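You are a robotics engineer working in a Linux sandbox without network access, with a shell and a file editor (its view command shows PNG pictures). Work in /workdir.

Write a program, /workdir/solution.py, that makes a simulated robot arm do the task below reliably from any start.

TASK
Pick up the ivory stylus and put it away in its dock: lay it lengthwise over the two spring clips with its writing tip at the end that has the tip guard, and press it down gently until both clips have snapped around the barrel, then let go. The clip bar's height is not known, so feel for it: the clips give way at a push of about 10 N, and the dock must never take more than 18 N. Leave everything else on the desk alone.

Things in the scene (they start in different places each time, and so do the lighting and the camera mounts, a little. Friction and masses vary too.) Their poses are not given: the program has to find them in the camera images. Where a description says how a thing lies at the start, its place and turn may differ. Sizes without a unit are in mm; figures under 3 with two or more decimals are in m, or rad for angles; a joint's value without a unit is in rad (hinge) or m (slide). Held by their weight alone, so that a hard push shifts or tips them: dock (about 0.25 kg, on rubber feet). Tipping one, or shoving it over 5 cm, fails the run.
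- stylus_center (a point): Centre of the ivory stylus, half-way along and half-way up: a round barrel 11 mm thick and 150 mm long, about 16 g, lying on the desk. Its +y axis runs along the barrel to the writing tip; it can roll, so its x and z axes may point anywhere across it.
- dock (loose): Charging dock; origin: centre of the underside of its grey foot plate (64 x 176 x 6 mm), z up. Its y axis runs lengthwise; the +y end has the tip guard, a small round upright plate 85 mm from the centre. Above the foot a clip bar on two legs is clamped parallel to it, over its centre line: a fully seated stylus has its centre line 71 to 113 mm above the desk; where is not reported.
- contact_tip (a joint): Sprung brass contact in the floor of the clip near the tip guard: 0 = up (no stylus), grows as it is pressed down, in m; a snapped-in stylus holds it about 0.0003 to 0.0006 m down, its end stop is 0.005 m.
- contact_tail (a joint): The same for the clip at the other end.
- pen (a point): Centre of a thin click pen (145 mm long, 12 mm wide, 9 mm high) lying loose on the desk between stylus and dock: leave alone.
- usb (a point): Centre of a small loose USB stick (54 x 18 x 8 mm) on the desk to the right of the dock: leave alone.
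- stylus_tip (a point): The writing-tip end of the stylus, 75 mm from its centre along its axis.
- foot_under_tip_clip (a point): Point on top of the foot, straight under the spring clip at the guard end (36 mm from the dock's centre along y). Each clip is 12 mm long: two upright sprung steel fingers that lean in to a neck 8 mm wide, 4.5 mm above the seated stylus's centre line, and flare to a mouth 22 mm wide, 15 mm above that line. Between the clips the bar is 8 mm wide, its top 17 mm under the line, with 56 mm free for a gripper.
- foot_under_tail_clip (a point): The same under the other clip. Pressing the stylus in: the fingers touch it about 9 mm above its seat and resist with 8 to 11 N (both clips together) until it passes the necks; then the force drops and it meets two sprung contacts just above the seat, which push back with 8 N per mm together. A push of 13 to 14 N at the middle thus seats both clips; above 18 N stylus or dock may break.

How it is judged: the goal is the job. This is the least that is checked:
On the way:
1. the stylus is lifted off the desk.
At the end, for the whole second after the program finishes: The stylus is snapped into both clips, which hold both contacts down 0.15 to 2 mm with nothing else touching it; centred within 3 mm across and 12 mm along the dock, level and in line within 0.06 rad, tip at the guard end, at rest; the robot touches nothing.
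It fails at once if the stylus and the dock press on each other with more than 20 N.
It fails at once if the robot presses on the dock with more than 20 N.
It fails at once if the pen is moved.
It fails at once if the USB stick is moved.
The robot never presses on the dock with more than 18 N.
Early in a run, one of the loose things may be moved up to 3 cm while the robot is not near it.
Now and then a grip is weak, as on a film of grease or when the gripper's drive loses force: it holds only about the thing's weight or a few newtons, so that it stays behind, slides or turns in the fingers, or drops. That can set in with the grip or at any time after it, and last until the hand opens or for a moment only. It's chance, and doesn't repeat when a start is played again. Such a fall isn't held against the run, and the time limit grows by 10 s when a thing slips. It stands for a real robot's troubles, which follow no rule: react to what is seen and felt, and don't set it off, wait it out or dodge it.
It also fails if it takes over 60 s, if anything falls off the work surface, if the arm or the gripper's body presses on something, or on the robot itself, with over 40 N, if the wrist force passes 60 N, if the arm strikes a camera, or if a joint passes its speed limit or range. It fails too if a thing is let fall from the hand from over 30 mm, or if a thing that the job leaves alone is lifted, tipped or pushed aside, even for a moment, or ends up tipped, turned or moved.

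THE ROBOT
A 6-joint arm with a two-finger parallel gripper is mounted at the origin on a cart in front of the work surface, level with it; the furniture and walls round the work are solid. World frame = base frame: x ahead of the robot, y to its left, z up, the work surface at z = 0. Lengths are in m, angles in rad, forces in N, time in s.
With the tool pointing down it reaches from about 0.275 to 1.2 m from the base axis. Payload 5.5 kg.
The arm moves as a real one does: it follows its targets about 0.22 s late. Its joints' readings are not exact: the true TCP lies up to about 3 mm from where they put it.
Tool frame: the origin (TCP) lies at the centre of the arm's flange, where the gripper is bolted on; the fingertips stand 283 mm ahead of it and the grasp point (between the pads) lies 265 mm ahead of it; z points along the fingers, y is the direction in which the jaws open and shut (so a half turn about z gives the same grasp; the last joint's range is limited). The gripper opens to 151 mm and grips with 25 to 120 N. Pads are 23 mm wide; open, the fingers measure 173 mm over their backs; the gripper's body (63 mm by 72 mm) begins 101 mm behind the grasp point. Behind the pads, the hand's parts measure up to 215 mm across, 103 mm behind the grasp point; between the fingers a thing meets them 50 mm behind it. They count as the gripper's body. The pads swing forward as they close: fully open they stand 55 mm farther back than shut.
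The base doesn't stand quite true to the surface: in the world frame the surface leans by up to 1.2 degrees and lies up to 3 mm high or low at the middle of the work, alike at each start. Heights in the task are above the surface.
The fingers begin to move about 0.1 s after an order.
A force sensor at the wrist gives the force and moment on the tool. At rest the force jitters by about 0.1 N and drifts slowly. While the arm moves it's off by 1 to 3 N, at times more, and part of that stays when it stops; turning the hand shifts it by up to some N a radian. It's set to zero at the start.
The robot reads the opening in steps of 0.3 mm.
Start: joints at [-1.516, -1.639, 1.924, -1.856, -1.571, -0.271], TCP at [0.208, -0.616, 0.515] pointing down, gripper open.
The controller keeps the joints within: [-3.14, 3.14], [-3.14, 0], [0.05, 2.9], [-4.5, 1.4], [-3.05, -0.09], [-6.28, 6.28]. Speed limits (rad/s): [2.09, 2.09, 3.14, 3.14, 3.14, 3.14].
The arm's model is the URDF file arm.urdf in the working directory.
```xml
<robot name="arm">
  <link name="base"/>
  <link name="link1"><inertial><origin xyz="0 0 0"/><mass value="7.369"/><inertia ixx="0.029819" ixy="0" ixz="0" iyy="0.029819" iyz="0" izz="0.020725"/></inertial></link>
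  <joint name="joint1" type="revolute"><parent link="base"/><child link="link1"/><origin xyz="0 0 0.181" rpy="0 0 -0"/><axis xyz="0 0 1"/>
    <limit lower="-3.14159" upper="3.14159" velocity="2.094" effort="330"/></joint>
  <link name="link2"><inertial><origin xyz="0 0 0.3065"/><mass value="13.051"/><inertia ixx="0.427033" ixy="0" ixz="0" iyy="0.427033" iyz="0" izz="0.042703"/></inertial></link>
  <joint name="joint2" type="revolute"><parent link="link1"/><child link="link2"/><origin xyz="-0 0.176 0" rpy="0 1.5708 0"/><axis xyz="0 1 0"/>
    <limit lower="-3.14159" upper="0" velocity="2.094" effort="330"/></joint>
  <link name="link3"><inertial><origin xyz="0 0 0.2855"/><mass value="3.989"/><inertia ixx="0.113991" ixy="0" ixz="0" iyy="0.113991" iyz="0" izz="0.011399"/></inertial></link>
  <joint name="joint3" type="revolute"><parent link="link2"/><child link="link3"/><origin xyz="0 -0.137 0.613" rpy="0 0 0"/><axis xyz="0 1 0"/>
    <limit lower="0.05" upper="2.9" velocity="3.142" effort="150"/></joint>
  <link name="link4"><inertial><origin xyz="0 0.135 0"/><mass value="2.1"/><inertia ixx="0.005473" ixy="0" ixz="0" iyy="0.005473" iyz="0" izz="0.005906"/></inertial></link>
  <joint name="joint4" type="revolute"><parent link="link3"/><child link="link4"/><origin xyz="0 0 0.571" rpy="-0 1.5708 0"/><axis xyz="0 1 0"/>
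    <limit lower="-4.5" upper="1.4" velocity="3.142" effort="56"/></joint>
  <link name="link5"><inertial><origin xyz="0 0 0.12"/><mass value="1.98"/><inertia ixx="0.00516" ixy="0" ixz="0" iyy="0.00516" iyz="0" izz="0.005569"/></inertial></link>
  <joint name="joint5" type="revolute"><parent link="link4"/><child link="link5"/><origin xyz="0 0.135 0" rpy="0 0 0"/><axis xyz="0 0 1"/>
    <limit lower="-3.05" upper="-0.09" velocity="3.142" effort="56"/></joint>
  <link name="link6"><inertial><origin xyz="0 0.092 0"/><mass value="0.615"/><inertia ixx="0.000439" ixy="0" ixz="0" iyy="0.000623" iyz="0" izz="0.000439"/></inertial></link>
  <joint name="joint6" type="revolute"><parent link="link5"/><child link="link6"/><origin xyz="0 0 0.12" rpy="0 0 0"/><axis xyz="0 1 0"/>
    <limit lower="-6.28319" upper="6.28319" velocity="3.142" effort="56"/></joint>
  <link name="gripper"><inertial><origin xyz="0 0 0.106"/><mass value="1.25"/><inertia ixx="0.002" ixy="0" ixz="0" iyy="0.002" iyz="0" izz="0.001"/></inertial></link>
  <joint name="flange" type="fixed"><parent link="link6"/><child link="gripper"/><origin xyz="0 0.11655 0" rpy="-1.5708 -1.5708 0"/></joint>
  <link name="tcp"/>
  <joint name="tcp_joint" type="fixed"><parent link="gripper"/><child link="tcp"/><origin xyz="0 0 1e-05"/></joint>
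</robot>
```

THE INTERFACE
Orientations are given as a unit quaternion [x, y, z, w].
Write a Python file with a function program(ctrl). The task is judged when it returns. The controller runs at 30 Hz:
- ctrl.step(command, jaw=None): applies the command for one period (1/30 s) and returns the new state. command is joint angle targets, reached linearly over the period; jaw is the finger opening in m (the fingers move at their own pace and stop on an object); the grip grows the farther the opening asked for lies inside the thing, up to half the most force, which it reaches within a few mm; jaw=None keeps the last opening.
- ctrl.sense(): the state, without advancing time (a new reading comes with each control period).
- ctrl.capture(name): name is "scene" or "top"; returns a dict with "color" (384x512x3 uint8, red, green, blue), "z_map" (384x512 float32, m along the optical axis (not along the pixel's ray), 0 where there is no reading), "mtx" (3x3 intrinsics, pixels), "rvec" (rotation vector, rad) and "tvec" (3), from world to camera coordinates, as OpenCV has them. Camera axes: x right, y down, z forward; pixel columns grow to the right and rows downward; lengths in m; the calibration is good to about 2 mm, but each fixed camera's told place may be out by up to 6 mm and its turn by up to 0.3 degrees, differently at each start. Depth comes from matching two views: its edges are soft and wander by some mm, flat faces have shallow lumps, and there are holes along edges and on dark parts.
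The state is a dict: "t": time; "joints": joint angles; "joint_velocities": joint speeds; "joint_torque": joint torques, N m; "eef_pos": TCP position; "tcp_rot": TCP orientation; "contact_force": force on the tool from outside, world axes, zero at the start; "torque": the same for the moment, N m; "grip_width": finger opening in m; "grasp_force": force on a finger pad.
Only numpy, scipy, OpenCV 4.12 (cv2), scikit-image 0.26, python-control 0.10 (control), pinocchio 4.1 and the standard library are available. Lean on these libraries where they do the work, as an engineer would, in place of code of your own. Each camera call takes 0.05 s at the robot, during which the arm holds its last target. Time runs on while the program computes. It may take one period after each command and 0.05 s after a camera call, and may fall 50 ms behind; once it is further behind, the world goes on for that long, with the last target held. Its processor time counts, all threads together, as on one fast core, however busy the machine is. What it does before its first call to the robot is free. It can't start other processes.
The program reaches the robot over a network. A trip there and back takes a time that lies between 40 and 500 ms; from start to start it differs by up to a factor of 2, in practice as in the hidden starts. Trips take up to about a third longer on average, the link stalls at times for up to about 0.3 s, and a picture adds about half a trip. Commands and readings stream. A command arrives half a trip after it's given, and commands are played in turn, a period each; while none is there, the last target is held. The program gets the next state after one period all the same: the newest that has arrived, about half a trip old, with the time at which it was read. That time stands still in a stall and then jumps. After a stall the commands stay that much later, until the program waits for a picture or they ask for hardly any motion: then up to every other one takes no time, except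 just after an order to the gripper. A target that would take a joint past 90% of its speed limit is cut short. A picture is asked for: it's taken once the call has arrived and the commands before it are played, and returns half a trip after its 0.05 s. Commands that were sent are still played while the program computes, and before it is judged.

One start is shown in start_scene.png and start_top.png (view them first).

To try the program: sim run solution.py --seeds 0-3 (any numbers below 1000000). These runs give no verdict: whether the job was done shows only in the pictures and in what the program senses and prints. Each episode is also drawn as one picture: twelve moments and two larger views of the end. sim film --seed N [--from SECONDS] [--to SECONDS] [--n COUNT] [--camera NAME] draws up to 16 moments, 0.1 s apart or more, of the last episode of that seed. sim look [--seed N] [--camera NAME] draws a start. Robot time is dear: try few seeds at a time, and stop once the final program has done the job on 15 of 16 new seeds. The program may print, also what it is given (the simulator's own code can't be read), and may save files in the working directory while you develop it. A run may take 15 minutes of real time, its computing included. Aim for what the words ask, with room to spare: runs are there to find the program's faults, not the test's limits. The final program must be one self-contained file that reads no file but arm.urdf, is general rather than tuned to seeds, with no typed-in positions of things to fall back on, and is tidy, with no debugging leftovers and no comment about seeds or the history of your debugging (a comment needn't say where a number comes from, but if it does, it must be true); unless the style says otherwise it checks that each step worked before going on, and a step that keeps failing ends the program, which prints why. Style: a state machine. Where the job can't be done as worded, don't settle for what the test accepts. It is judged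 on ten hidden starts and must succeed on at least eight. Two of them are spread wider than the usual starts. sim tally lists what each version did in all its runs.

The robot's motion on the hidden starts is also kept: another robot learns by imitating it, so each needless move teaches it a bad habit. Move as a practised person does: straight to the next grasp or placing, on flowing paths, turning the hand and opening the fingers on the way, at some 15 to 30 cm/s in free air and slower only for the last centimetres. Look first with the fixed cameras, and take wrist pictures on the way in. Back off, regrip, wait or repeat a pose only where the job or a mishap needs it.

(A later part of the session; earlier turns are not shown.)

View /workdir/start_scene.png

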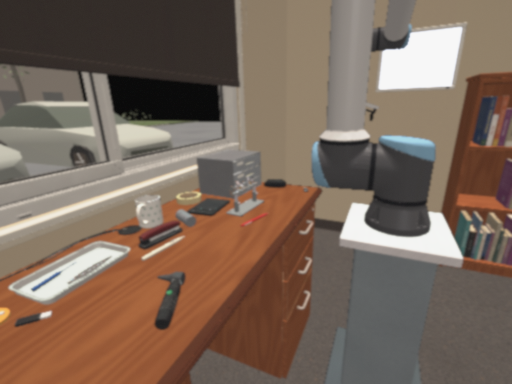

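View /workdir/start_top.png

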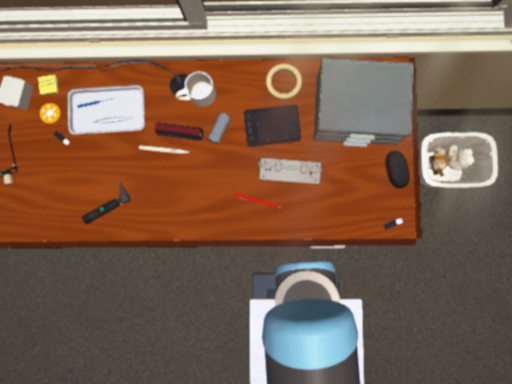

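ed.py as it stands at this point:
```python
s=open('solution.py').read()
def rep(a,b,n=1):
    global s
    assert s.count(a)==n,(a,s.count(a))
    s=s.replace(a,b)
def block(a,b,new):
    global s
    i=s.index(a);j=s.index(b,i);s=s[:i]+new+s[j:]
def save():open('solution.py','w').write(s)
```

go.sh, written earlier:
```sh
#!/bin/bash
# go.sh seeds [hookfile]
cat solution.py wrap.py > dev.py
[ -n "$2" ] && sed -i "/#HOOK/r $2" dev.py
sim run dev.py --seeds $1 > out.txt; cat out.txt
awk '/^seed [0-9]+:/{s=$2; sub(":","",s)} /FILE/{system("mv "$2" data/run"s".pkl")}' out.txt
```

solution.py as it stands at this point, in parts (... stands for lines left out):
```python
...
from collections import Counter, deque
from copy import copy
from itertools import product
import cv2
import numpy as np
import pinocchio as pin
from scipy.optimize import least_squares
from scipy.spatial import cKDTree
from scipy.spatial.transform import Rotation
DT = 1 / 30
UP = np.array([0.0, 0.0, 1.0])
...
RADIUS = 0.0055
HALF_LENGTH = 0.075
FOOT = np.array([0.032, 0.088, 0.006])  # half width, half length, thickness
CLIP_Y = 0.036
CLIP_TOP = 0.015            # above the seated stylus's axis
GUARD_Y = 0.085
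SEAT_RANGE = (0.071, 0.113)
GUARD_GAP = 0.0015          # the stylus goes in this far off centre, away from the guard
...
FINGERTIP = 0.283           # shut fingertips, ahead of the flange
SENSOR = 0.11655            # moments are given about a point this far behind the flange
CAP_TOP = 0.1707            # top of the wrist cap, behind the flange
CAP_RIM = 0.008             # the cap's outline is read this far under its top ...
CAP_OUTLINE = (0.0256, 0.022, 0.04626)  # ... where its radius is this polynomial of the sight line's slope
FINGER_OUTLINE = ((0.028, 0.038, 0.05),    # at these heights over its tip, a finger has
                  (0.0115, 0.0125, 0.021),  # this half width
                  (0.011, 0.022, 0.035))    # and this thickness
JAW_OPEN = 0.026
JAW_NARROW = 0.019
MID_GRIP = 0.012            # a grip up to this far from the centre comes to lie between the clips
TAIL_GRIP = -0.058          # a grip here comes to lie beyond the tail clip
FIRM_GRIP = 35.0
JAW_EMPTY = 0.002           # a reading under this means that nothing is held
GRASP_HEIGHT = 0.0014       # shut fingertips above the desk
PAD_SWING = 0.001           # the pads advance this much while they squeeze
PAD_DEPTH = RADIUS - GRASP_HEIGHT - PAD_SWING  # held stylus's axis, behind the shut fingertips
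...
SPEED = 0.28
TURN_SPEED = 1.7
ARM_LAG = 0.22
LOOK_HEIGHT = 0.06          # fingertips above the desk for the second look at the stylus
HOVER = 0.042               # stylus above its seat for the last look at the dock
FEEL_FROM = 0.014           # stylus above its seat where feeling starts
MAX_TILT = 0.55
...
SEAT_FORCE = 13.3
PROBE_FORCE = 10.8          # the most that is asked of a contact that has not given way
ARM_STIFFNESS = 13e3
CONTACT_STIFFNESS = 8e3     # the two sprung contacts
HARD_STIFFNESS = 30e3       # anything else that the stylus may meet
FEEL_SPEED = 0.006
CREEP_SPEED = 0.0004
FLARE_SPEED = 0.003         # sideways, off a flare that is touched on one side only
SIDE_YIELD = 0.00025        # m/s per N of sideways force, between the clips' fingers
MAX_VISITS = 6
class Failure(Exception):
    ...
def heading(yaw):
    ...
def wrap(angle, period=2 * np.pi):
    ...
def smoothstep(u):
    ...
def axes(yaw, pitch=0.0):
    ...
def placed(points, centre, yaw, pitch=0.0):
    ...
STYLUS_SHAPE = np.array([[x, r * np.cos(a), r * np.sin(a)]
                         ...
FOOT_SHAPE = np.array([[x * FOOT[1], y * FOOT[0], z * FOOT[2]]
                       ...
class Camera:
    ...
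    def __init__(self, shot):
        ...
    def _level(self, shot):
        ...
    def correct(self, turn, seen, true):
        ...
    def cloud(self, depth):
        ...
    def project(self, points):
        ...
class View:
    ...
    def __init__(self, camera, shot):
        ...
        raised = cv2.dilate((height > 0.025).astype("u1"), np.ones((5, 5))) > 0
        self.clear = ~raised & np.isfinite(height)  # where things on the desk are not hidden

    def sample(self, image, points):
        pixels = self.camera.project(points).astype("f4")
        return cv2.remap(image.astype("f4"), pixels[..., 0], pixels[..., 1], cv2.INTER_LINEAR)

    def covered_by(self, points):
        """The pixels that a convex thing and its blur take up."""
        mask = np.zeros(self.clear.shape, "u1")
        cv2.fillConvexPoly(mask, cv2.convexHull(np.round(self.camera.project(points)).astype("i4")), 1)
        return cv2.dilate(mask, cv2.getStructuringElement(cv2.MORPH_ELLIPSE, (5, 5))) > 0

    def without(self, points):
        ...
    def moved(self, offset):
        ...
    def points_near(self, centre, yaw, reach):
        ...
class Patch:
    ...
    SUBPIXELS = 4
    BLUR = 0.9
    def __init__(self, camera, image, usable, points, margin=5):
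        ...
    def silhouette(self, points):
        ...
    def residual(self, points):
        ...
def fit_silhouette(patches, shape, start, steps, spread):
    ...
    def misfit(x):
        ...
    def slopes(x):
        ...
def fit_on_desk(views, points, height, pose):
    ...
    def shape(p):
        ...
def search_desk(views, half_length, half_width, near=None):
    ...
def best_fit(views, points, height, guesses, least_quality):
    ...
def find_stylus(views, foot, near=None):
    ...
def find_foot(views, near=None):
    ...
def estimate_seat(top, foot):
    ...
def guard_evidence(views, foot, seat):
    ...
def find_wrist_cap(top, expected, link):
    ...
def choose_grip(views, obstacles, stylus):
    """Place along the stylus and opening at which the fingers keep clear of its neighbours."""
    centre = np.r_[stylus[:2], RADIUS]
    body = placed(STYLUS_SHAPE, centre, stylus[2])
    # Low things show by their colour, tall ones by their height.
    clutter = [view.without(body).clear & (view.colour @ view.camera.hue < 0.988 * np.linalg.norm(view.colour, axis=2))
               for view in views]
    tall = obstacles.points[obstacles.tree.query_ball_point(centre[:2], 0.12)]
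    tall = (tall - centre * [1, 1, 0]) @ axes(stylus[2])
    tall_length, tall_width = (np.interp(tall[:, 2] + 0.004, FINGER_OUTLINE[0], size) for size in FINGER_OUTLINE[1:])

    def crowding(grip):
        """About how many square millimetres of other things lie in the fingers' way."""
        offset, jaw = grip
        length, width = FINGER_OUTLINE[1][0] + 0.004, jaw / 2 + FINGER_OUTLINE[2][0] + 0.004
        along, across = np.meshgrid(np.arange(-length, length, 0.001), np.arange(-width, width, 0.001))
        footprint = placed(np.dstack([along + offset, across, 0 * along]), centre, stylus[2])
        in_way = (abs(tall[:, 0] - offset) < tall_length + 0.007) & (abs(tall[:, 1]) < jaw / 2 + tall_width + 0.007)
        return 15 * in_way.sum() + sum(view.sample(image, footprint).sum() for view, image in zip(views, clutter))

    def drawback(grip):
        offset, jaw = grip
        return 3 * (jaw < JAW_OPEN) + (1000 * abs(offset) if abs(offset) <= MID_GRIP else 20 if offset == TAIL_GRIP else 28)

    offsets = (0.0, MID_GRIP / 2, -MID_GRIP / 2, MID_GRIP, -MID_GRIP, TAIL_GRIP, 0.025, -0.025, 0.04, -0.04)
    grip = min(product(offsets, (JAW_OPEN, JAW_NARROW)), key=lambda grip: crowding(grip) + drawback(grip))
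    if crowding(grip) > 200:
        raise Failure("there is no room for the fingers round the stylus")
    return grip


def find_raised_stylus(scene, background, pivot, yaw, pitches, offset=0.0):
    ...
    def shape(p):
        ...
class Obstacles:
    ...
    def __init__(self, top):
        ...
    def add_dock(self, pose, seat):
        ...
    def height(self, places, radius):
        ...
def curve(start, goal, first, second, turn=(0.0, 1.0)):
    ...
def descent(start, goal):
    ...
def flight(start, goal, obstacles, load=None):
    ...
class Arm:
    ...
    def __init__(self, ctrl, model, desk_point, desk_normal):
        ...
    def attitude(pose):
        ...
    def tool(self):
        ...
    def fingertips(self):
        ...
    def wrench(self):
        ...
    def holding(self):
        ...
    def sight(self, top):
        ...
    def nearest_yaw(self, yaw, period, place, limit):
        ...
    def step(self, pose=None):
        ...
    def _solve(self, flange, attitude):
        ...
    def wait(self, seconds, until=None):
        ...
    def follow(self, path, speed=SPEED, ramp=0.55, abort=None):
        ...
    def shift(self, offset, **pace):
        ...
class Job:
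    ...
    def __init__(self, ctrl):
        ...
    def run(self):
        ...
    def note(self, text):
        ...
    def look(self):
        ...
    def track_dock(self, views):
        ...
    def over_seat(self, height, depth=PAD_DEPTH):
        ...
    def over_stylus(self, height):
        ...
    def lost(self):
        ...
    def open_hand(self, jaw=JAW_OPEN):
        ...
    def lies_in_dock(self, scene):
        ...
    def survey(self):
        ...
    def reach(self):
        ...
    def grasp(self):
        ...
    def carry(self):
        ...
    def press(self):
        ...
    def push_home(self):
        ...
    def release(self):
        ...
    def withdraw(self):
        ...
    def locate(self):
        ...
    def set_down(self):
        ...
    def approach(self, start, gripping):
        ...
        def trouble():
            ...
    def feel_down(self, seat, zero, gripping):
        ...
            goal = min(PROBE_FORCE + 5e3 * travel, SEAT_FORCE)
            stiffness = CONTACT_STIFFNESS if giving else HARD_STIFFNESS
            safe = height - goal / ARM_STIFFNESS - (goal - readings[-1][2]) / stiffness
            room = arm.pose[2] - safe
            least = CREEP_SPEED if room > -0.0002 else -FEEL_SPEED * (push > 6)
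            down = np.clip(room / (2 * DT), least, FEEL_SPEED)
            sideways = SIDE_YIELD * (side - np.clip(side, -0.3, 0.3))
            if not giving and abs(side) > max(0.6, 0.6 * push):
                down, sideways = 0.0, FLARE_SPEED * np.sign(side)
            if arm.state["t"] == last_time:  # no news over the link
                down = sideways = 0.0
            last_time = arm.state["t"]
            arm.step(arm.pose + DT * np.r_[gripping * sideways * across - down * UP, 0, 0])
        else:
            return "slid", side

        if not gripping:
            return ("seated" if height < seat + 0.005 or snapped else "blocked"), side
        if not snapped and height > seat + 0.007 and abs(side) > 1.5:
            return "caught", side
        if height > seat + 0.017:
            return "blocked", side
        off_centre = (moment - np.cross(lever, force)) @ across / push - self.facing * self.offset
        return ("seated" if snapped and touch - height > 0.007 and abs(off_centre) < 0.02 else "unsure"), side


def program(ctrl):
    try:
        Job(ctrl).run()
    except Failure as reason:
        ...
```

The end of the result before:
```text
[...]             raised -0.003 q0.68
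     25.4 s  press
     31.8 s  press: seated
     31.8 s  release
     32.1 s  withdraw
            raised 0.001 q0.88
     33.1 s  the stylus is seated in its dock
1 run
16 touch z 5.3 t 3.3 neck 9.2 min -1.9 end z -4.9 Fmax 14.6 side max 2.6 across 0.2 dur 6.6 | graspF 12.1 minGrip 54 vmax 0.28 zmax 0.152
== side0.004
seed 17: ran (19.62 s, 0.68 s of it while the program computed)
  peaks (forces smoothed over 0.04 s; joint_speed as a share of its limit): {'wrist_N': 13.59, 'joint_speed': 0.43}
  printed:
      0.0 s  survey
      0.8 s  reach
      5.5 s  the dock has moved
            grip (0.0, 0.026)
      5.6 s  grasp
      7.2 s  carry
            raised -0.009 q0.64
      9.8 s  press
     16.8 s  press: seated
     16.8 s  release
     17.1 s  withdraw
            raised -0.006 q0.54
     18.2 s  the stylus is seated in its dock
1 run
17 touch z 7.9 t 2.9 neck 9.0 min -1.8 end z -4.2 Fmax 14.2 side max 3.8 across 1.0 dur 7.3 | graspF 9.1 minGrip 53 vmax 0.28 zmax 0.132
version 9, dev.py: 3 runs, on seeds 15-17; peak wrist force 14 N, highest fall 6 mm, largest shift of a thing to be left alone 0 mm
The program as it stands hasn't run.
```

```bash
cd /workdir; echo side-0.0023 > mode.txt; ./go.sh 2 h2.txt | grep -v -e FILE -e drawn -e sight; awk 'length>115{print FILENAME": "FNR": "length}' solution.py; sed -n '1,75p;395,900p' solution.py
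```

```text
seed 2: ran (22.52 s, 0.21 s of it while the program computed)
  peaks (forces smoothed over 0.04 s; joint_speed as a share of its limit): {'wrist_N': 14.03, 'joint_speed': 0.35}
  printed:
      0.0 s  survey
      0.7 s  reach
      5.8 s  the dock has moved
            grip (0.0, 0.026)
      5.9 s  grasp
      7.6 s  carry
            raised 0.004 q0.69
     11.3 s  press
     14.0 s  press: caught
     19.6 s  press: seated
     19.6 s  release
     19.9 s  withdraw
            raised -0.015 q0.70
     21.1 s  the stylus is seated in its dock
1 run
solution.py: 371: 119
solution.py: 375: 117
solution.py: 383: 116
solution.py: 388: 124
solution.py: 755: 120
"""Pick up the stylus and snap it into its dock.

States:  survey -> reach -> grasp -> carry -> press -> release -> done
Mishaps: locate (the stylus is not where it was thought to be), set_down (it hangs too
         askew in the fingers), push_home (it lies in the clips but is not known to be seated)

All geometry is in the desk frame: the world frame levelled to the desk, as the top camera
sees it. The arm is tied to that frame by sighting the blue cap on its wrist, which lies on
the tool axis. Lengths are in m, angles in rad, forces in N.
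"""
from collections import Counter, deque
from copy import copy
from itertools import product

import cv2
import numpy as np
import pinocchio as pin
from scipy.optimize import least_squares
from scipy.spatial import cKDTree
from scipy.spatial.transform import Rotation

DT = 1 / 30
UP = np.array([0.0, 0.0, 1.0])

# Stylus and dock
RADIUS = 0.0055
HALF_LENGTH = 0.075
FOOT = np.array([0.032, 0.088, 0.006])  # half width, half length, thickness
CLIP_Y = 0.036
CLIP_TOP = 0.015            # above the seated stylus's axis
GUARD_Y = 0.085
SEAT_RANGE = (0.071, 0.113)
GUARD_GAP = 0.0015          # the stylus goes in this far off centre, away from the guard

# Hand
FINGERTIP = 0.283           # shut fingertips, ahead of the flange
SENSOR = 0.11655            # moments are given about a point this far behind the flange
CAP_TOP = 0.1707            # top of the wrist cap, behind the flange
CAP_RIM = 0.008             # the cap's outline is read this far under its top ...
CAP_OUTLINE = (0.0256, 0.022, 0.04626)  # ... where its radius is this polynomial of the sight line's slope
FINGER_OUTLINE = ((0.028, 0.038, 0.05),    # at these heights over its tip, a finger has
                  (0.0115, 0.0125, 0.021),  # this half width
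                  (0.011, 0.022, 0.035))    # and this thickness
JAW_OPEN = 0.026
JAW_NARROW = 0.019
MID_GRIP = 0.012            # a grip up to this far from the centre comes to lie between the clips
TAIL_GRIP = -0.058          # a grip here comes to lie beyond the tail clip
FIRM_GRIP = 35.0
JAW_EMPTY = 0.002           # a reading under this means that nothing is held
GRASP_HEIGHT = 0.0014       # shut fingertips above the desk
PAD_SWING = 0.001           # the pads advance this much while they squeeze
PAD_DEPTH = RADIUS - GRASP_HEIGHT - PAD_SWING  # held stylus's axis, behind the shut fingertips

# Motion
SPEED = 0.28
TURN_SPEED = 1.7
ARM_LAG = 0.22
LOOK_HEIGHT = 0.06          # fingertips above the desk for the second look at the stylus
HOVER = 0.042               # stylus above its seat for the last look at the dock
FEEL_FROM = 0.014           # stylus above its seat where feeling starts
MAX_TILT = 0.55

# Pressing
SEAT_FORCE = 13.3
PROBE_FORCE = 10.8          # the most that is asked of a contact that has not given way
ARM_STIFFNESS = 13e3
CONTACT_STIFFNESS = 8e3     # the two sprung contacts
HARD_STIFFNESS = 30e3       # anything else that the stylus may meet
FEEL_SPEED = 0.006
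CREEP_SPEED = 0.0004
FLARE_SPEED = 0.003         # sideways, off a flare that is touched on one side only
SIDE_YIELD = 0.00025        # m/s per N of sideways force, between the clips' fingers

MAX_VISITS = 6



def find_raised_stylus(scene, background, pivot, yaw, pitches, offset=0.0):
    """Pitch of a raised stylus whose point at `offset` is near `pivot`, and how well it is seen (0 to 1)."""
    body = STYLUS_SHAPE - [offset, 0, 0]
    fresh = np.clip((scene.colour[..., 1] - background - 10) / 70, 0, 1)
    poses = [placed(body, pivot, yaw, pitch) for pitch in pitches]
    patch = Patch(scene.camera, fresh, scene.colour[..., 1] > 70, np.vstack(poses))
    best = int(np.argmin([np.sum(patch.residual(points) ** 2) for points in poses]))
    across = axes(yaw)[:, 1]

    def shape(p):
        return placed(body, pivot + p[1] * across + p[2] * UP, yaw, p[0])

    patch = Patch(scene.camera, fresh, scene.colour[..., 1] > 70, poses[best])
    fit, quality = fit_silhouette([patch], shape, [pitches[best], 0, 0], [0.03, 0.002, 0.002], [0.3, 0.003, 0.003])
    return fit[0], quality


class Obstacles:
    """Everything that stands on the desk, for keeping the hand's path above it."""

    def __init__(self, top):
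        points = top.cloud[(top.cloud[..., 2] > 0.02) & (top.cloud[..., 2] < 0.3)]
        self.points = points[points[:, 0] > top.camera.desk_outline[:, 0, 0].min()]
        self.tree = cKDTree(self.points[:, :2])

    def add_dock(self, pose, seat):
        ridge = np.r_[pose[:2], seat + 0.01] + np.outer(np.linspace(-GUARD_Y, GUARD_Y, 18), heading(pose[2]))
        self.points = np.vstack([self.points, ridge])
        self.tree = cKDTree(self.points[:, :2])

    def height(self, places, radius):
        return np.array([self.points[hits, 2].max(initial=0.0)
                         for hits in self.tree.query_ball_point(places[:, :2], radius)])


# ---------------------------------------------------------------------------- motion

def curve(start, goal, first, second, turn=(0.0, 1.0)):
    """Poses along a cubic Bezier curve; the hand turns over the given share of the way."""
    u = np.linspace(0, 1, 120)[:, None]
    places = (1 - u) ** 3 * start[:3] + 3 * u * (1 - u) * ((1 - u) * first + u * second) + u ** 3 * goal[:3]
    return np.c_[places, start[3:] + smoothstep((u - turn[0]) / (turn[1] - turn[0])) * (goal[3:] - start[3:])]


def descent(start, goal):
    """A short path that lines up first and ends straight down."""
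    drop = max(start[2] - goal[2], 0) * UP
    return curve(start, goal, goal[:3] + drop, goal[:3] + 0.7 * drop, (0.0, 0.6))


def flight(start, goal, obstacles, load=None):
    """The lowest arc that clears the obstacles and comes to the goal from above.

    `load` is the place of a held stylus's centre along the tool's x axis.
    """
    loaded = load is not None
    span = goal[:3] - start[:3]
    rise = min(0.04, 0.2 * np.linalg.norm(span))
    # Discs (place along the tool's x axis, radius) that cover the fingers and what they carry.
    discs = [(0.0, 0.04)] + [(load + x, 0.03) for x in (-0.055, 0.0, 0.055)] if loaded else [(0.0, 0.06)]
    margin = 0.025 if loaded else 0.045
    arcs = []
    for extra in np.arange(0, 0.16, 0.02):
        first = start[:3] + (0.0 if loaded else 0.3) * span * [1, 1, 0]
        second = goal[:3] - 0.1 * span * [1, 1, 0]
        first[2] = max(start[2], goal[2]) + extra
        second[2] = goal[2] + rise + extra
        path = curve(start, goal, first, second, (0.15, 0.9) if loaded else (0.0, 0.9))
        probes = path[::3]
        shortfall = 0.0
        for offset, radius in discs:
            places = probes[:, :2] + offset * np.c_[np.cos(probes[:, 3]), np.sin(probes[:, 3])]
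            under_way = np.minimum(*(np.linalg.norm(places - places[end], axis=1) for end in (0, -1))) > 0.02
            heights = obstacles.height(places, radius)
            shortfall = np.max(heights + margin - probes[:, 2], where=under_way & (heights > 0), initial=shortfall)
        if shortfall == 0:
            return path
        arcs.append((shortfall + 0.1 * extra, path))
    return min(arcs, key=lambda arc: arc[0])[1]


class Arm:
    """Drives the hand by its pose in the desk frame: x, y, z of the shut fingertips, yaw, pitch."""

    def __init__(self, ctrl, model, desk_point, desk_normal):
        self.ctrl, self.model, self.data = ctrl, model, model.createData()
        self.frame = model.getFrameId("tcp")
        self.to_world = Rotation.align_vectors([desk_normal], [UP])[0].as_matrix()
        self.origin = desk_point - self.to_world @ (desk_point * [1, 1, 0])
        self.state = ctrl.sense()
        self.joints = np.array(self.state["joints"], float)
        self.jaw = None
        tool_x = self.tool()[1][:, 0]
        self.pose = np.r_[self.fingertips(), np.arctan2(tool_x[1], tool_x[0]), 0.0]
        self.home = self.pose.copy()
        self.lean = pin.log3(self.tool()[1] @ self.attitude(self.pose).T)  # fades in the first move

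    @staticmethod
    def attitude(pose):
        return axes(pose[3], pose[4]) * [1, -1, -1]

    def tool(self):
        """Measured place and attitude of the flange."""
        return (self.to_world.T @ (self.state["eef_pos"] - self.origin),
                self.to_world.T @ Rotation.from_quat(self.state["tcp_rot"]).as_matrix())

    def fingertips(self):
        flange, attitude = self.tool()
        return flange + FINGERTIP * attitude[:, 2]

    def wrench(self):
        return np.r_[self.state["contact_force"] @ self.to_world, self.state["torque"] @ self.to_world]

    def holding(self):
        return self.state["grip_width"] > JAW_EMPTY

    def sight(self, top):
        """Correct the arm's place in the desk frame from a picture taken while it stood still."""
        self.state = self.ctrl.sense()
        expected = self.pose[:3] - (FINGERTIP + CAP_TOP) * self.attitude(self.pose)[:, 2]
        seen = find_wrist_cap(top, expected, -heading(self.joints[0]))
        if seen is None:
            return False
        flange, attitude = self.tool()
        error = seen - (flange - CAP_TOP * attitude[:, 2])
        self.origin = self.origin - self.to_world @ error
        self.pose[:3] += error
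        return True

    def nearest_yaw(self, yaw, period, place, limit):
        """The equivalent of yaw nearest to the present one that the last joint can reach."""
        neutral = self.home[3] + np.arctan2(place[1], place[0]) - np.arctan2(self.home[1], self.home[0])
        options = neutral + wrap(yaw - neutral, period) + period * np.arange(-1, 2)
        return min(options[abs(options - neutral) < limit], key=lambda a: abs(a - self.pose[3]))

    def step(self, pose=None):
        if pose is not None:
            self.pose = np.array(pose, float)
            self.lean *= 0.9
            attitude = pin.exp3(self.lean) @ self.attitude(self.pose)
            flange = self.origin + self.to_world @ (self.pose[:3] - FINGERTIP * attitude[:, 2])
            self.joints = self._solve(flange, self.to_world @ attitude)
        self.state = self.ctrl.step(self.joints, self.jaw)

    def _solve(self, flange, attitude):
        joints = self.joints.copy()
        for _ in range(10):
            pin.framesForwardKinematics(self.model, self.data, joints)
            now = self.data.oMf[self.frame]
            error = np.r_[flange - now.translation, pin.log3(attitude @ now.rotation.T)]
            if abs(error).max() < 1e-6:
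                return joints
            jacobian = pin.computeFrameJacobian(self.model, self.data, joints, self.frame, pin.LOCAL_WORLD_ALIGNED)
            joints += np.linalg.solve(jacobian, error)
        raise Failure("a pose is out of the arm's reach")

    def wait(self, seconds, until=None):
        """Hold still; True as soon as `until` holds."""
        for _ in range(round(seconds / DT)):
            if until and until():
                return True
            self.step()
        return False

    def follow(self, path, speed=SPEED, ramp=0.55, abort=None):
        """Run along a path with smooth ends. If `abort` turns true, brake and return False."""
        change = np.diff(path, axis=0)
        cost = np.hypot(np.linalg.norm(change[:, :3], axis=1) / speed,
                        np.linalg.norm(change[:, 3:] * [1, 3], axis=1) / TURN_SPEED)
        progress = np.r_[0, np.cumsum(cost + 1e-9)]
        window = np.hanning(round(ramp / DT) + 2)[1:-1]
        rates = np.convolve(np.ones(max(int(np.ceil(progress[-1] / DT)), 1)), window)
        rates *= progress[-1] / rates.sum()
        done, brake, aborted = 0.0, 1.0, False
        for rate in rates:
            aborted = aborted or bool(abort and abort())
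            brake -= aborted * DT / 0.3
            if brake <= 0:
                break
            done += rate * brake
            self.step([np.interp(done, progress, column) for column in path.T])
        return not aborted

    def shift(self, offset, **pace):
        return self.follow(np.array([self.pose, self.pose + [*offset, 0, 0]]), **pace)


# ---------------------------------------------------------------------------- the job

class Job:
    """The state machine. Each state does one step, checks it and returns the next state."""

    def __init__(self, ctrl):
        self.ctrl = ctrl
        self.model = pin.buildModelFromUrdf("arm.urdf")
        self.visits = Counter()
        self.cameras = {}
        self.arm = self.obstacles = self.background = None
        self.stylus = self.dock = self.seat = None
        self.scene_bias = np.zeros(3)  # what the scene camera, true at the dock, is out by at the stylus
        self.missed = False     # whether the last look from above the stylus did not show it
        self.facing = 1         # +1 if the writing tip lies along the tool's x axis, else -1
        self.askew = 0.0        # pitch of the held stylus against the hand
        self.offset = 0.0       # place of the grip, from the stylus's centre towards its tip

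    def run(self):
        state = self.survey
        while state:
            name = state.__name__
            self.visits[name] += 1
            if self.visits[name] > MAX_VISITS:
                raise Failure(f"the step '{name}' keeps failing")
            self.note(name)
            state = state()

    def note(self, text):
        print(f"{self.ctrl.sense()['t']:5.1f} s  {text}")

    def look(self):
        """Top and scene view, once the arm has caught up with its target."""
        self.arm.wait(ARM_LAG)
        shots = {name: self.ctrl.capture(name) for name in ("scene", "top")}
        return [View(self.cameras[name], shots[name]) for name in ("top", "scene")]

    def track_dock(self, views):
        pose = find_foot(views, self.dock)
        if pose is not None:
            if np.linalg.norm(pose[:2] - self.dock[:2]) > 0.005:
                self.note("the dock has moved")
                self.obstacles.add_dock(pose, self.seat)
            self.dock = pose
        return pose is not None

    def over_seat(self, height, depth=PAD_DEPTH):
        """Hand pose that puts the point `depth` behind the fingertips this high over the seat."""
        centre = np.r_[self.dock[:2], self.seat + height] + (self.offset - GUARD_GAP) * heading(self.dock[2])
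        yaw = self.arm.nearest_yaw(self.dock[2] + (self.facing < 0) * np.pi, 2 * np.pi, centre, 5.5)
        pitch = -self.facing * self.askew
        return np.r_[centre - depth * axes(yaw, pitch)[:, 2], yaw, pitch]

    def over_stylus(self, height):
        place = np.r_[self.stylus[:2], height] + self.offset * heading(self.stylus[2])
        return np.r_[place, self.arm.nearest_yaw(self.stylus[2], np.pi, place, 2.6), 0.0]

    def lost(self):
        return not self.arm.holding()

    def open_hand(self, jaw=JAW_OPEN):
        self.arm.jaw = jaw
        if not self.arm.wait(2.5, lambda: self.arm.state["grip_width"] > 2 * RADIUS + 0.004):
            raise Failure("the hand does not open")

    def lies_in_dock(self, scene):
        centre = np.r_[self.dock[:2], self.seat + 0.004]
        return find_raised_stylus(scene, self.background, centre, self.dock[2], [0.0])[1] > 0.25

    # States

    def survey(self):
        """Level the cameras, find dock and stylus, and register the scene camera to the top one."""
        shots = {name: self.ctrl.capture(name) for name in ("top", "scene")}
        self.cameras = {name: Camera(shot) for name, shot in shots.items()}
        top, scene = (View(self.cameras[name], shot) for name, shot in shots.items())
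        self.dock = find_foot([top])
        self.stylus = None if self.dock is None else find_stylus([top], self.dock)
        if self.stylus is None:
            self.note("the top camera does not show both dock and stylus")
            return self.survey
        dock = find_foot([scene], self.dock)
        if dock is None:
            self.note("the scene camera does not show the dock")
            return self.survey
        stylus, turn = find_stylus([scene], dock, self.stylus), 0.0
        by_top = (self.stylus - self.dock)[:2]
        by_scene = None if stylus is None else (stylus - dock)[:2]
        if by_scene is not None and np.linalg.norm(by_scene - by_top) < 0.009:
            turn = np.clip(wrap(np.arctan2(*by_scene) - np.arctan2(*by_top)), -0.012, 0.012)
            self.scene_bias = np.r_[by_top, 0] - axes(turn) @ np.r_[by_scene, 0]
        elif self.visits["survey"] == 1:
            self.note("the cameras disagree: something may have moved between the pictures")
            return self.survey
        scene.camera.correct(axes(turn), np.r_[dock[:2], 0], np.r_[self.dock[:2], 0])
        scene = View(scene.camera, shots["scene"])

        self.seat = estimate_seat(top, self.dock)
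        if guard_evidence([top, scene], self.dock, self.seat) < 0:
            self.dock[2] += np.pi
        self.obstacles = Obstacles(top)
        self.background = scene.colour[..., 1]
        normal = top.camera.desk_normal + scene.camera.desk_normal
        self.arm = Arm(self.ctrl, self.model, top.camera.desk_point, normal / np.linalg.norm(normal))
        return self.reach

    def reach(self):
        """Fly to just above the stylus and look again, at it, at the dock and at the wrist."""
        self.arm.jaw = JAW_OPEN
        self.offset = 0.0
        height = max(LOOK_HEIGHT, self.obstacles.height(self.stylus[None], 0.055)[0] + 0.02)
        self.arm.follow(flight(self.arm.pose, self.over_stylus(height), self.obstacles))
        views = self.look()
        if not self.arm.sight(views[0]):
            self.note("the wrist cap is not seen")
            return self.reach
        self.track_dock(views)
        self.background = np.maximum(self.background, views[1].colour[..., 1])
        views[1] = views[1].moved(self.scene_bias)
        stylus = find_stylus(views, self.dock, self.stylus)
        missed_before, self.missed = self.missed, stylus is None
        if self.missed and not missed_before:  # missed twice, it is there but hidden by the arm
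            self.note("the stylus is not seen where it was")
            return self.locate
        if not self.missed:
            moved, self.stylus = np.linalg.norm((stylus - self.stylus)[:2]), stylus
            if self.visits["locate"] and moved > 0.005:
                self.note("the stylus may still be rolling")
                return self.reach
        self.offset, self.arm.jaw = choose_grip(views, self.obstacles, self.stylus)
        return self.grasp

    def grasp(self):
        """Go down round the barrel and squeeze it."""
        arm = self.arm
        goal, opening = self.over_stylus(GRASP_HEIGHT), arm.jaw
        arm.follow(descent(arm.pose, goal), speed=0.15, ramp=0.6)
        arm.wait(0.15)
        for jaw in np.r_[np.linspace(opening, 2 * RADIUS, 6)[1:], np.linspace(2 * RADIUS, 0, 8)[1:]]:
            arm.jaw = jaw
            arm.step(goal + [0, 0, PAD_SWING * (jaw <= 2 * RADIUS), 0, 0])
        closed = arm.wait(1.5, lambda: arm.state["grip_width"] < 2 * RADIUS + 0.001)
        firm = closed and arm.wait(0.7, lambda: arm.state["grasp_force"] > FIRM_GRIP or self.lost())
        if self.lost() or not closed:
            self.note("the fingers did not close on the stylus")
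            return self.locate
        if not firm:
            self.note("the grip is weak: gripping again")
            self.open_hand(opening)
            return self.grasp
        self.facing = 1 if np.cos(goal[3] - self.stylus[2]) > 0 else -1
        self.askew = 0.0
        return self.carry

    def carry(self):
        """Fly to above the clips, and see there how dock, wrist and stylus stand."""
        arm = self.arm
        path = flight(arm.pose, self.over_seat(HOVER), self.obstacles, -self.facing * self.offset)
        if not arm.follow(path, abort=self.lost):
            self.note("the stylus slipped out of the fingers")
            return self.locate
        views = self.look()
        arm.sight(views[0])
        if self.lost():
            self.note("the stylus slipped out of the fingers")
            return self.locate
        if not self.track_dock(views):
            self.note("the dock is not seen")
            return self.carry
        yaw = arm.pose[3] + (self.facing < 0) * np.pi
        pivot = arm.fingertips() - PAD_DEPTH * arm.tool()[1][:, 2]
        pitch, quality = find_raised_stylus(views[1], self.background, pivot, yaw, np.arange(-13, 14) / 10, self.offset)
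        if quality > 0.35 and abs(pitch) > 0.12:
            self.askew += pitch
            self.note(f"the stylus has turned {self.askew:.2f} rad in the fingers")
            if abs(self.askew) > MAX_TILT:
                return self.set_down
        return self.press

    def press(self):
        """Lower the held stylus into the clips and press until it is seated."""
        arm = self.arm
        if abs(self.offset) > MID_GRIP and self.offset != TAIL_GRIP:  # the fingers are over a clip
            self.approach(self.over_seat(CLIP_TOP + PAD_DEPTH + 0.003), gripping=True)
            arm.wait(ARM_LAG)
            return self.locate if self.lost() else self.push_home
        start = self.over_seat(FEEL_FROM)
        zero = self.approach(start, gripping=True)
        for _ in range(4):
            outcome, side = self.feel_down(start[2] - FEEL_FROM, zero, gripping=True)
            self.note(f"press: {outcome}")
            if outcome != "caught":
                break
            arm.shift(0.0025 * UP + np.sign(side) * 0.002 * axes(start[3])[:, 1], ramp=0.25)
            arm.wait(1.0, lambda: (arm.wrench() - zero)[2] < 3)
        if outcome == "seated":
            return self.release
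        if outcome == "lost":
            return self.locate
        if outcome in ("blocked", "caught"):
            arm.shift((HOVER - FEEL_FROM) * UP, speed=0.1)
            return self.carry
        return self.push_home

    def push_home(self):
        """Let go of the stylus in the clips and push on its middle with the shut fingertips."""
        arm = self.arm
        self.open_hand()
        self.askew = self.offset = 0.0
        above = self.over_seat(FEEL_FROM + 0.004, -RADIUS)
        lift = np.r_[arm.pose[:2], max(above[2], arm.pose[2]) + 0.3 * np.linalg.norm(above[:2] - arm.pose[:2])]
        arm.follow(curve(arm.pose, above, lift, lift, (0.5, 1.0)), speed=0.12, ramp=0.4)
        arm.wait(ARM_LAG)
        arm.jaw = 0.0
        if not arm.wait(2.0, self.lost):
            raise Failure("the fingers do not shut above the stylus")
        start = self.over_seat(FEEL_FROM - 0.002, -RADIUS)
        zero = self.approach(start, gripping=False)
        outcome, _ = self.feel_down(start[2] - (FEEL_FROM - 0.002), zero, gripping=False)
        self.note(f"push: {outcome}")
        return self.withdraw if outcome == "seated" else self.locate

    def release(self):
        """Ease off the push and open the fingers."""
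        self.arm.jaw = JAW_OPEN
        self.arm.shift(0.0015 * UP, ramp=0.2)
        self.open_hand()
        return self.withdraw

    def withdraw(self):
        """Rise clear of the dock and see that the stylus has stayed in it."""
        self.arm.shift(0.06 * UP, speed=0.2)
        if self.lies_in_dock(View(self.cameras["scene"], self.ctrl.capture("scene"))):
            self.note("the stylus is seated in its dock")
            return None
        self.note("the stylus is not seen in the dock")
        return self.locate

    def locate(self):
        """Find a stylus that has got away, moving the arm out of the view only if need be."""
        arm = self.arm
        arm.jaw = JAW_OPEN
        over_dock = np.linalg.norm(arm.pose[:2] - self.dock[:2]) < 0.1
        rise = (self.seat + HOVER if over_dock else LOOK_HEIGHT) - arm.pose[2]
        if rise > 0.005:
            arm.shift(rise * UP, speed=0.2)
        for aside in (False, True):
            if aside:
                goal = np.r_[arm.home[:3] + 0.3 * (arm.pose[:3] - arm.home[:3]) * [1, 1, 0], 0.0, 0.0]
                goal[3] = arm.nearest_yaw(arm.pose[3], np.pi, goal, 2.6)
                arm.follow(flight(arm.pose, goal, self.obstacles))
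            views = self.look()
            self.track_dock(views)
            stylus = find_stylus([views[0], views[1].moved(self.scene_bias)], self.dock)
            if stylus is not None:
                self.stylus = stylus
                return self.reach
            if self.lies_in_dock(views[1]):
                self.askew = self.offset = 0.0
                arm.follow(flight(arm.pose, self.over_seat(HOVER), self.obstacles))
                return self.push_home
        raise Failure("the stylus is neither free on the desk nor in the clips")

    def set_down(self):
        """Put a stylus that hangs askew back where it was picked up, as level as the hand can."""
        arm = self.arm
        tilt = np.clip(self.askew, -MAX_TILT, MAX_TILT)
        height = RADIUS + (HALF_LENGTH + abs(self.offset)) * abs(np.sin(self.askew - tilt)) + 0.008
        yaw = arm.nearest_yaw(self.stylus[2] + (self.facing < 0) * np.pi, 2 * np.pi, self.stylus, 5.5)
        above = np.r_[self.over_stylus(height + 0.08)[:3], yaw, -self.facing * tilt]
        arm.shift(HALF_LENGTH * UP)
        arm.follow(flight(arm.pose, above, self.obstacles, -self.facing * self.offset))
        arm.shift(-0.08 * UP, speed=0.12)
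        self.open_hand()
        return self.locate

    # Feeling for the seat

    def approach(self, start, gripping):
        """Come down to where feeling starts; returns the force sensor's reading without contact."""
        arm, readings = self.arm, []

        def trouble():
            readings.append(arm.wrench())
            return (gripping and self.lost()) or readings[-1][2] - readings[0][2] > 3

        arm.follow(descent(arm.pose, start), speed=0.06, ramp=0.45, abort=trouble)
        return np.mean(readings[:7], axis=0)

    def feel_down(self, seat, zero, gripping):
        """Go down by feel to the seating force; `seat` is the fingertips' expected height there.

        The readings are old by the time an order acts, so the target is never put further down
        than would give the force allowed if a contact began right at the last reading.
        Returns the last sideways force after one of these outcomes:
        seated; laid (in the clips' mouths, with a grip that cannot press); unsure (firm, but not
        as two snapped clips are); slid (nothing firm was met); caught (on a clip's flare);
        blocked (well above the clips); lost (the hand is empty).
        """
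        arm = self.arm
        along, across = axes(arm.pose[3]).T[:2]
        readings = deque(maxlen=3)
        floor = seat + 0.002 if gripping else seat - 0.007
        touch, peak, giving, snapped = None, 0.0, False, False
        last_time = arm.state["t"]
        for _ in range(round(15 / DT)):
            readings.append(arm.wrench() - zero)
            force, moment = np.split(np.mean(readings, axis=0), 2)
            push, height = force[2], arm.fingertips()[2]
            lever = (SENSOR + FINGERTIP - PAD_DEPTH * gripping) * arm.tool()[1][:, 2]
            side = -(moment - np.cross(lever, push * UP)) @ along / lever[2]
            if gripping and self.lost():
                return "lost", side
            if push > SEAT_FORCE - 1.1 or abs(side) > 7:
                break
            can_press = arm.state["grasp_force"] > FIRM_GRIP and self.offset != TAIL_GRIP
            if gripping and not can_press and (height < seat + 0.0095 or push > 2):
```

```bash
cd /workdir; python - <<'E'
import pickle,sys,numpy as np,cv2,glob
from solution import *
class C:
    def __init__(s,d):s.d=d
    def capture(s,n):return [p for p in s.d['pics'] if p[0]==n][0][2]
    def sense(s):return s.d['pics'][0][3]
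d=pickle.load(open('data/run13.pkl','rb'));j=Job(C(d));j.survey();p=j.obstacles.points
for y in np.arange(-.3,.06,.03):
    m=(abs(p[:,1]-y)<.015)&(p[:,2]>.1)&(p[:,0]>.53)
    if m.any():print('%.2f'%y,np.sort(p[m,0])[2].round(3),p[m,2].max().round(3))
print([np.round(pickle.load(open(f,'rb'))['log'][-1]['dock'],2).tolist() for f in glob.glob('data/run*.pkl')])
E
```

```text
-0.30 0.84 0.169
-0.27 0.603 0.173
-0.24 0.601 0.173
-0.21 0.602 0.174
-0.18 0.596 0.173
-0.15 0.598 0.174
-0.12 0.6 0.174
-0.09 0.611 0.174
-0.06 0.613 0.175
-0.03 0.617 0.174
-0.00 0.839 0.171
0.03 0.84 0.17
[[0.53, -0.06, 1.28], [0.52, -0.08, 1.54], [0.44, -0.13, 1.35], [0.45, -0.14, 1.52], [0.42, -0.1, 1.4], [0.53, 0.04, 1.83], [0.51, -0.08, 1.32], [0.43, 0.01, 1.63], [0.51, -0.05, 1.26], [0.5, -0.02, 1.75], [0.42, -0.12, 1.24], [0.5, 0.06, 1.48], [0.47, 0.02, 1.89], [0.44, -0.05, 1.23], [0.49, -0.11, 1.47], [0.46, 0.06, 1.41], [0.44, 0.03, 1.82], [0.43, 0.04, 1.32], [0.48, -0.11, 1.55], [0.53, -0.06, 1.28]]
```

```bash
cd /workdir; python - <<'E'
from ed import *
rep("press -> release -> done","press -> release -> withdraw")
rep('''    clutter = [view.without(body).clear & (view.colour @ view.camera.hue < 0.988 * np.linalg.norm(view.colour, axis=2))
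               for view in views]
''','''    clutter = [view.without(body).clear & ~view.wood() for view in views]
''')
rep('''    def covered_by(''','''    def wood(self):
        return self.colour @ self.camera.hue > 0.988 * np.linalg.norm(self.colour, axis=2)

    def covered_by(''')
rep('''    tall_length, tall_width = (np.interp(tall[:, 2] + 0.004, FINGER_OUTLINE[0], size) for size in FINGER_OUTLINE[1:])
''','''    levels, half_widths, thicknesses = FINGER_OUTLINE
    tall_length = np.interp(tall[:, 2] + 0.004, levels, half_widths) + 0.007
    tall_width = np.interp(tall[:, 2] + 0.004, levels, thicknesses) + 0.007
''')
rep("FINGER_OUTLINE[1][0] + 0.004, jaw / 2 + FINGER_OUTLINE[2][0] + 0.004","half_widths[0] + 0.004, jaw / 2 + thicknesses[0] + 0.004")
rep("< tall_length + 0.007) &","< tall_length) &");rep("jaw / 2 + tall_width + 0.007)","jaw / 2 + tall_width)")
rep('''        return 3 * (jaw < JAW_OPEN) + (1000 * abs(offset) if abs(offset) <= MID_GRIP else 20 if offset == TAIL_GRIP else 28)
''','''        off_centre = 1000 * abs(offset) if abs(offset) <= MID_GRIP else 20 if offset == TAIL_GRIP else 28
        return off_centre + 3 * (jaw < JAW_OPEN)
''')
rep('''        pitch, quality = find_raised_stylus(views[1], self.background, pivot, yaw, np.arange(-13, 14) / 10, self.offset)
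''','''        pitches = np.linspace(-1.3, 1.3, 27)
        pitch, quality = find_raised_stylus(views[1], self.background, pivot, yaw, pitches, self.offset)
''')
rep('''        arm.sight(views[0])
        if self.lost():''','''        if not arm.sight(views[0]):
            self.note("the wrist cap is not seen: going by the earlier sighting")
        if self.lost():''')
rep('''    def holding(self):
        return self.state["grip_width"] > JAW_EMPTY

''','')
rep('''        return not self.arm.holding()''','''        """Whether the fingers have shut with nothing between them."""
        return self.arm.state["grip_width"] < JAW_EMPTY''')
rep('''        if self.missed and not missed_before:  # missed twice, it is there but hidden by the arm
''','''        # If it is missed again where a fresh search has just found it, the arm is hiding it.
        if self.missed and not missed_before:
''')
rep('''        off_centre = (moment - np.cross(lever, force)) @ across / push - self.facing * self.offset
''','''        # With one clip left open, the push would bear well to one side of the stylus's middle.
        off_centre = (moment - np.cross(lever, force)) @ across / push - self.facing * self.offset
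''')
rep("""            if not giving and abs(side) > max(0.6, 0.6 * push):
""","""            if not giving and abs(side) > max(0.6, 0.6 * push):  # on one flare only
""")
save()
E
sim run solution.py --seeds 200-207 | grep -v -e drawn -e ' s  \(survey\|reach\|grasp\|carry\|release\|withdraw\|press\)$' -e printed
```

```text
seed 200: ran (20.08 s, 0.38 s of it while the program computed)
  peaks (forces smoothed over 0.04 s; joint_speed as a share of its limit): {'wrist_N': 13.55, 'joint_speed': 0.36}
     17.3 s  press: seated
     18.7 s  the stylus is seated in its dock
seed 201: ran (19.23 s, 0.42 s of it while the program computed)
  peaks (forces smoothed over 0.04 s; joint_speed as a share of its limit): {'wrist_N': 14.11, 'joint_speed': 0.39}
     16.4 s  press: seated
     17.9 s  the stylus is seated in its dock
seed 202: ran (19.07 s, 0.38 s of it while the program computed)
  peaks (forces smoothed over 0.04 s; joint_speed as a share of its limit): {'wrist_N': 13.41, 'joint_speed': 0.34}
      5.3 s  the dock has moved
     16.3 s  press: seated
     17.7 s  the stylus is seated in its dock
seed 203: ran (21.03 s, 0.38 s of it while the program computed)
  peaks (forces smoothed over 0.04 s; joint_speed as a share of its limit): {'wrist_N': 13.95, 'joint_speed': 0.42}
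     18.1 s  press: seated
     19.6 s  the stylus is seated in its dock
seed 204: ran (20.3 s, 0.27 s of it while the program computed)
  peaks (forces smoothed over 0.04 s; joint_speed as a share of its limit): {'wrist_N': 13.75, 'joint_speed': 0.37}
     17.4 s  press: seated
     18.9 s  the stylus is seated in its dock
seed 205: ran (21.33 s, 0.38 s of it while the program computed)
  peaks (forces smoothed over 0.04 s; joint_speed as a share of its limit): {'wrist_N': 14.28, 'joint_speed': 0.41}
      6.0 s  the dock has moved
     18.5 s  press: seated
     20.0 s  the stylus is seated in its dock
seed 206: ran (19.56 s, 0.37 s of it while the program computed)
  peaks (forces smoothed over 0.04 s; joint_speed as a share of its limit): {'wrist_N': 13.73, 'joint_speed': 0.51}
     16.8 s  press: seated
     18.2 s  the stylus is seated in its dock
seed 207: ran (20.19 s, 0.28 s of it while the program computed)
  peaks (forces smoothed over 0.04 s; joint_speed as a share of its limit): {'wrist_N': 13.17, 'joint_speed': 0.33}
     17.2 s  press: seated
     18.8 s  the stylus is seated in its dock
8 run
```

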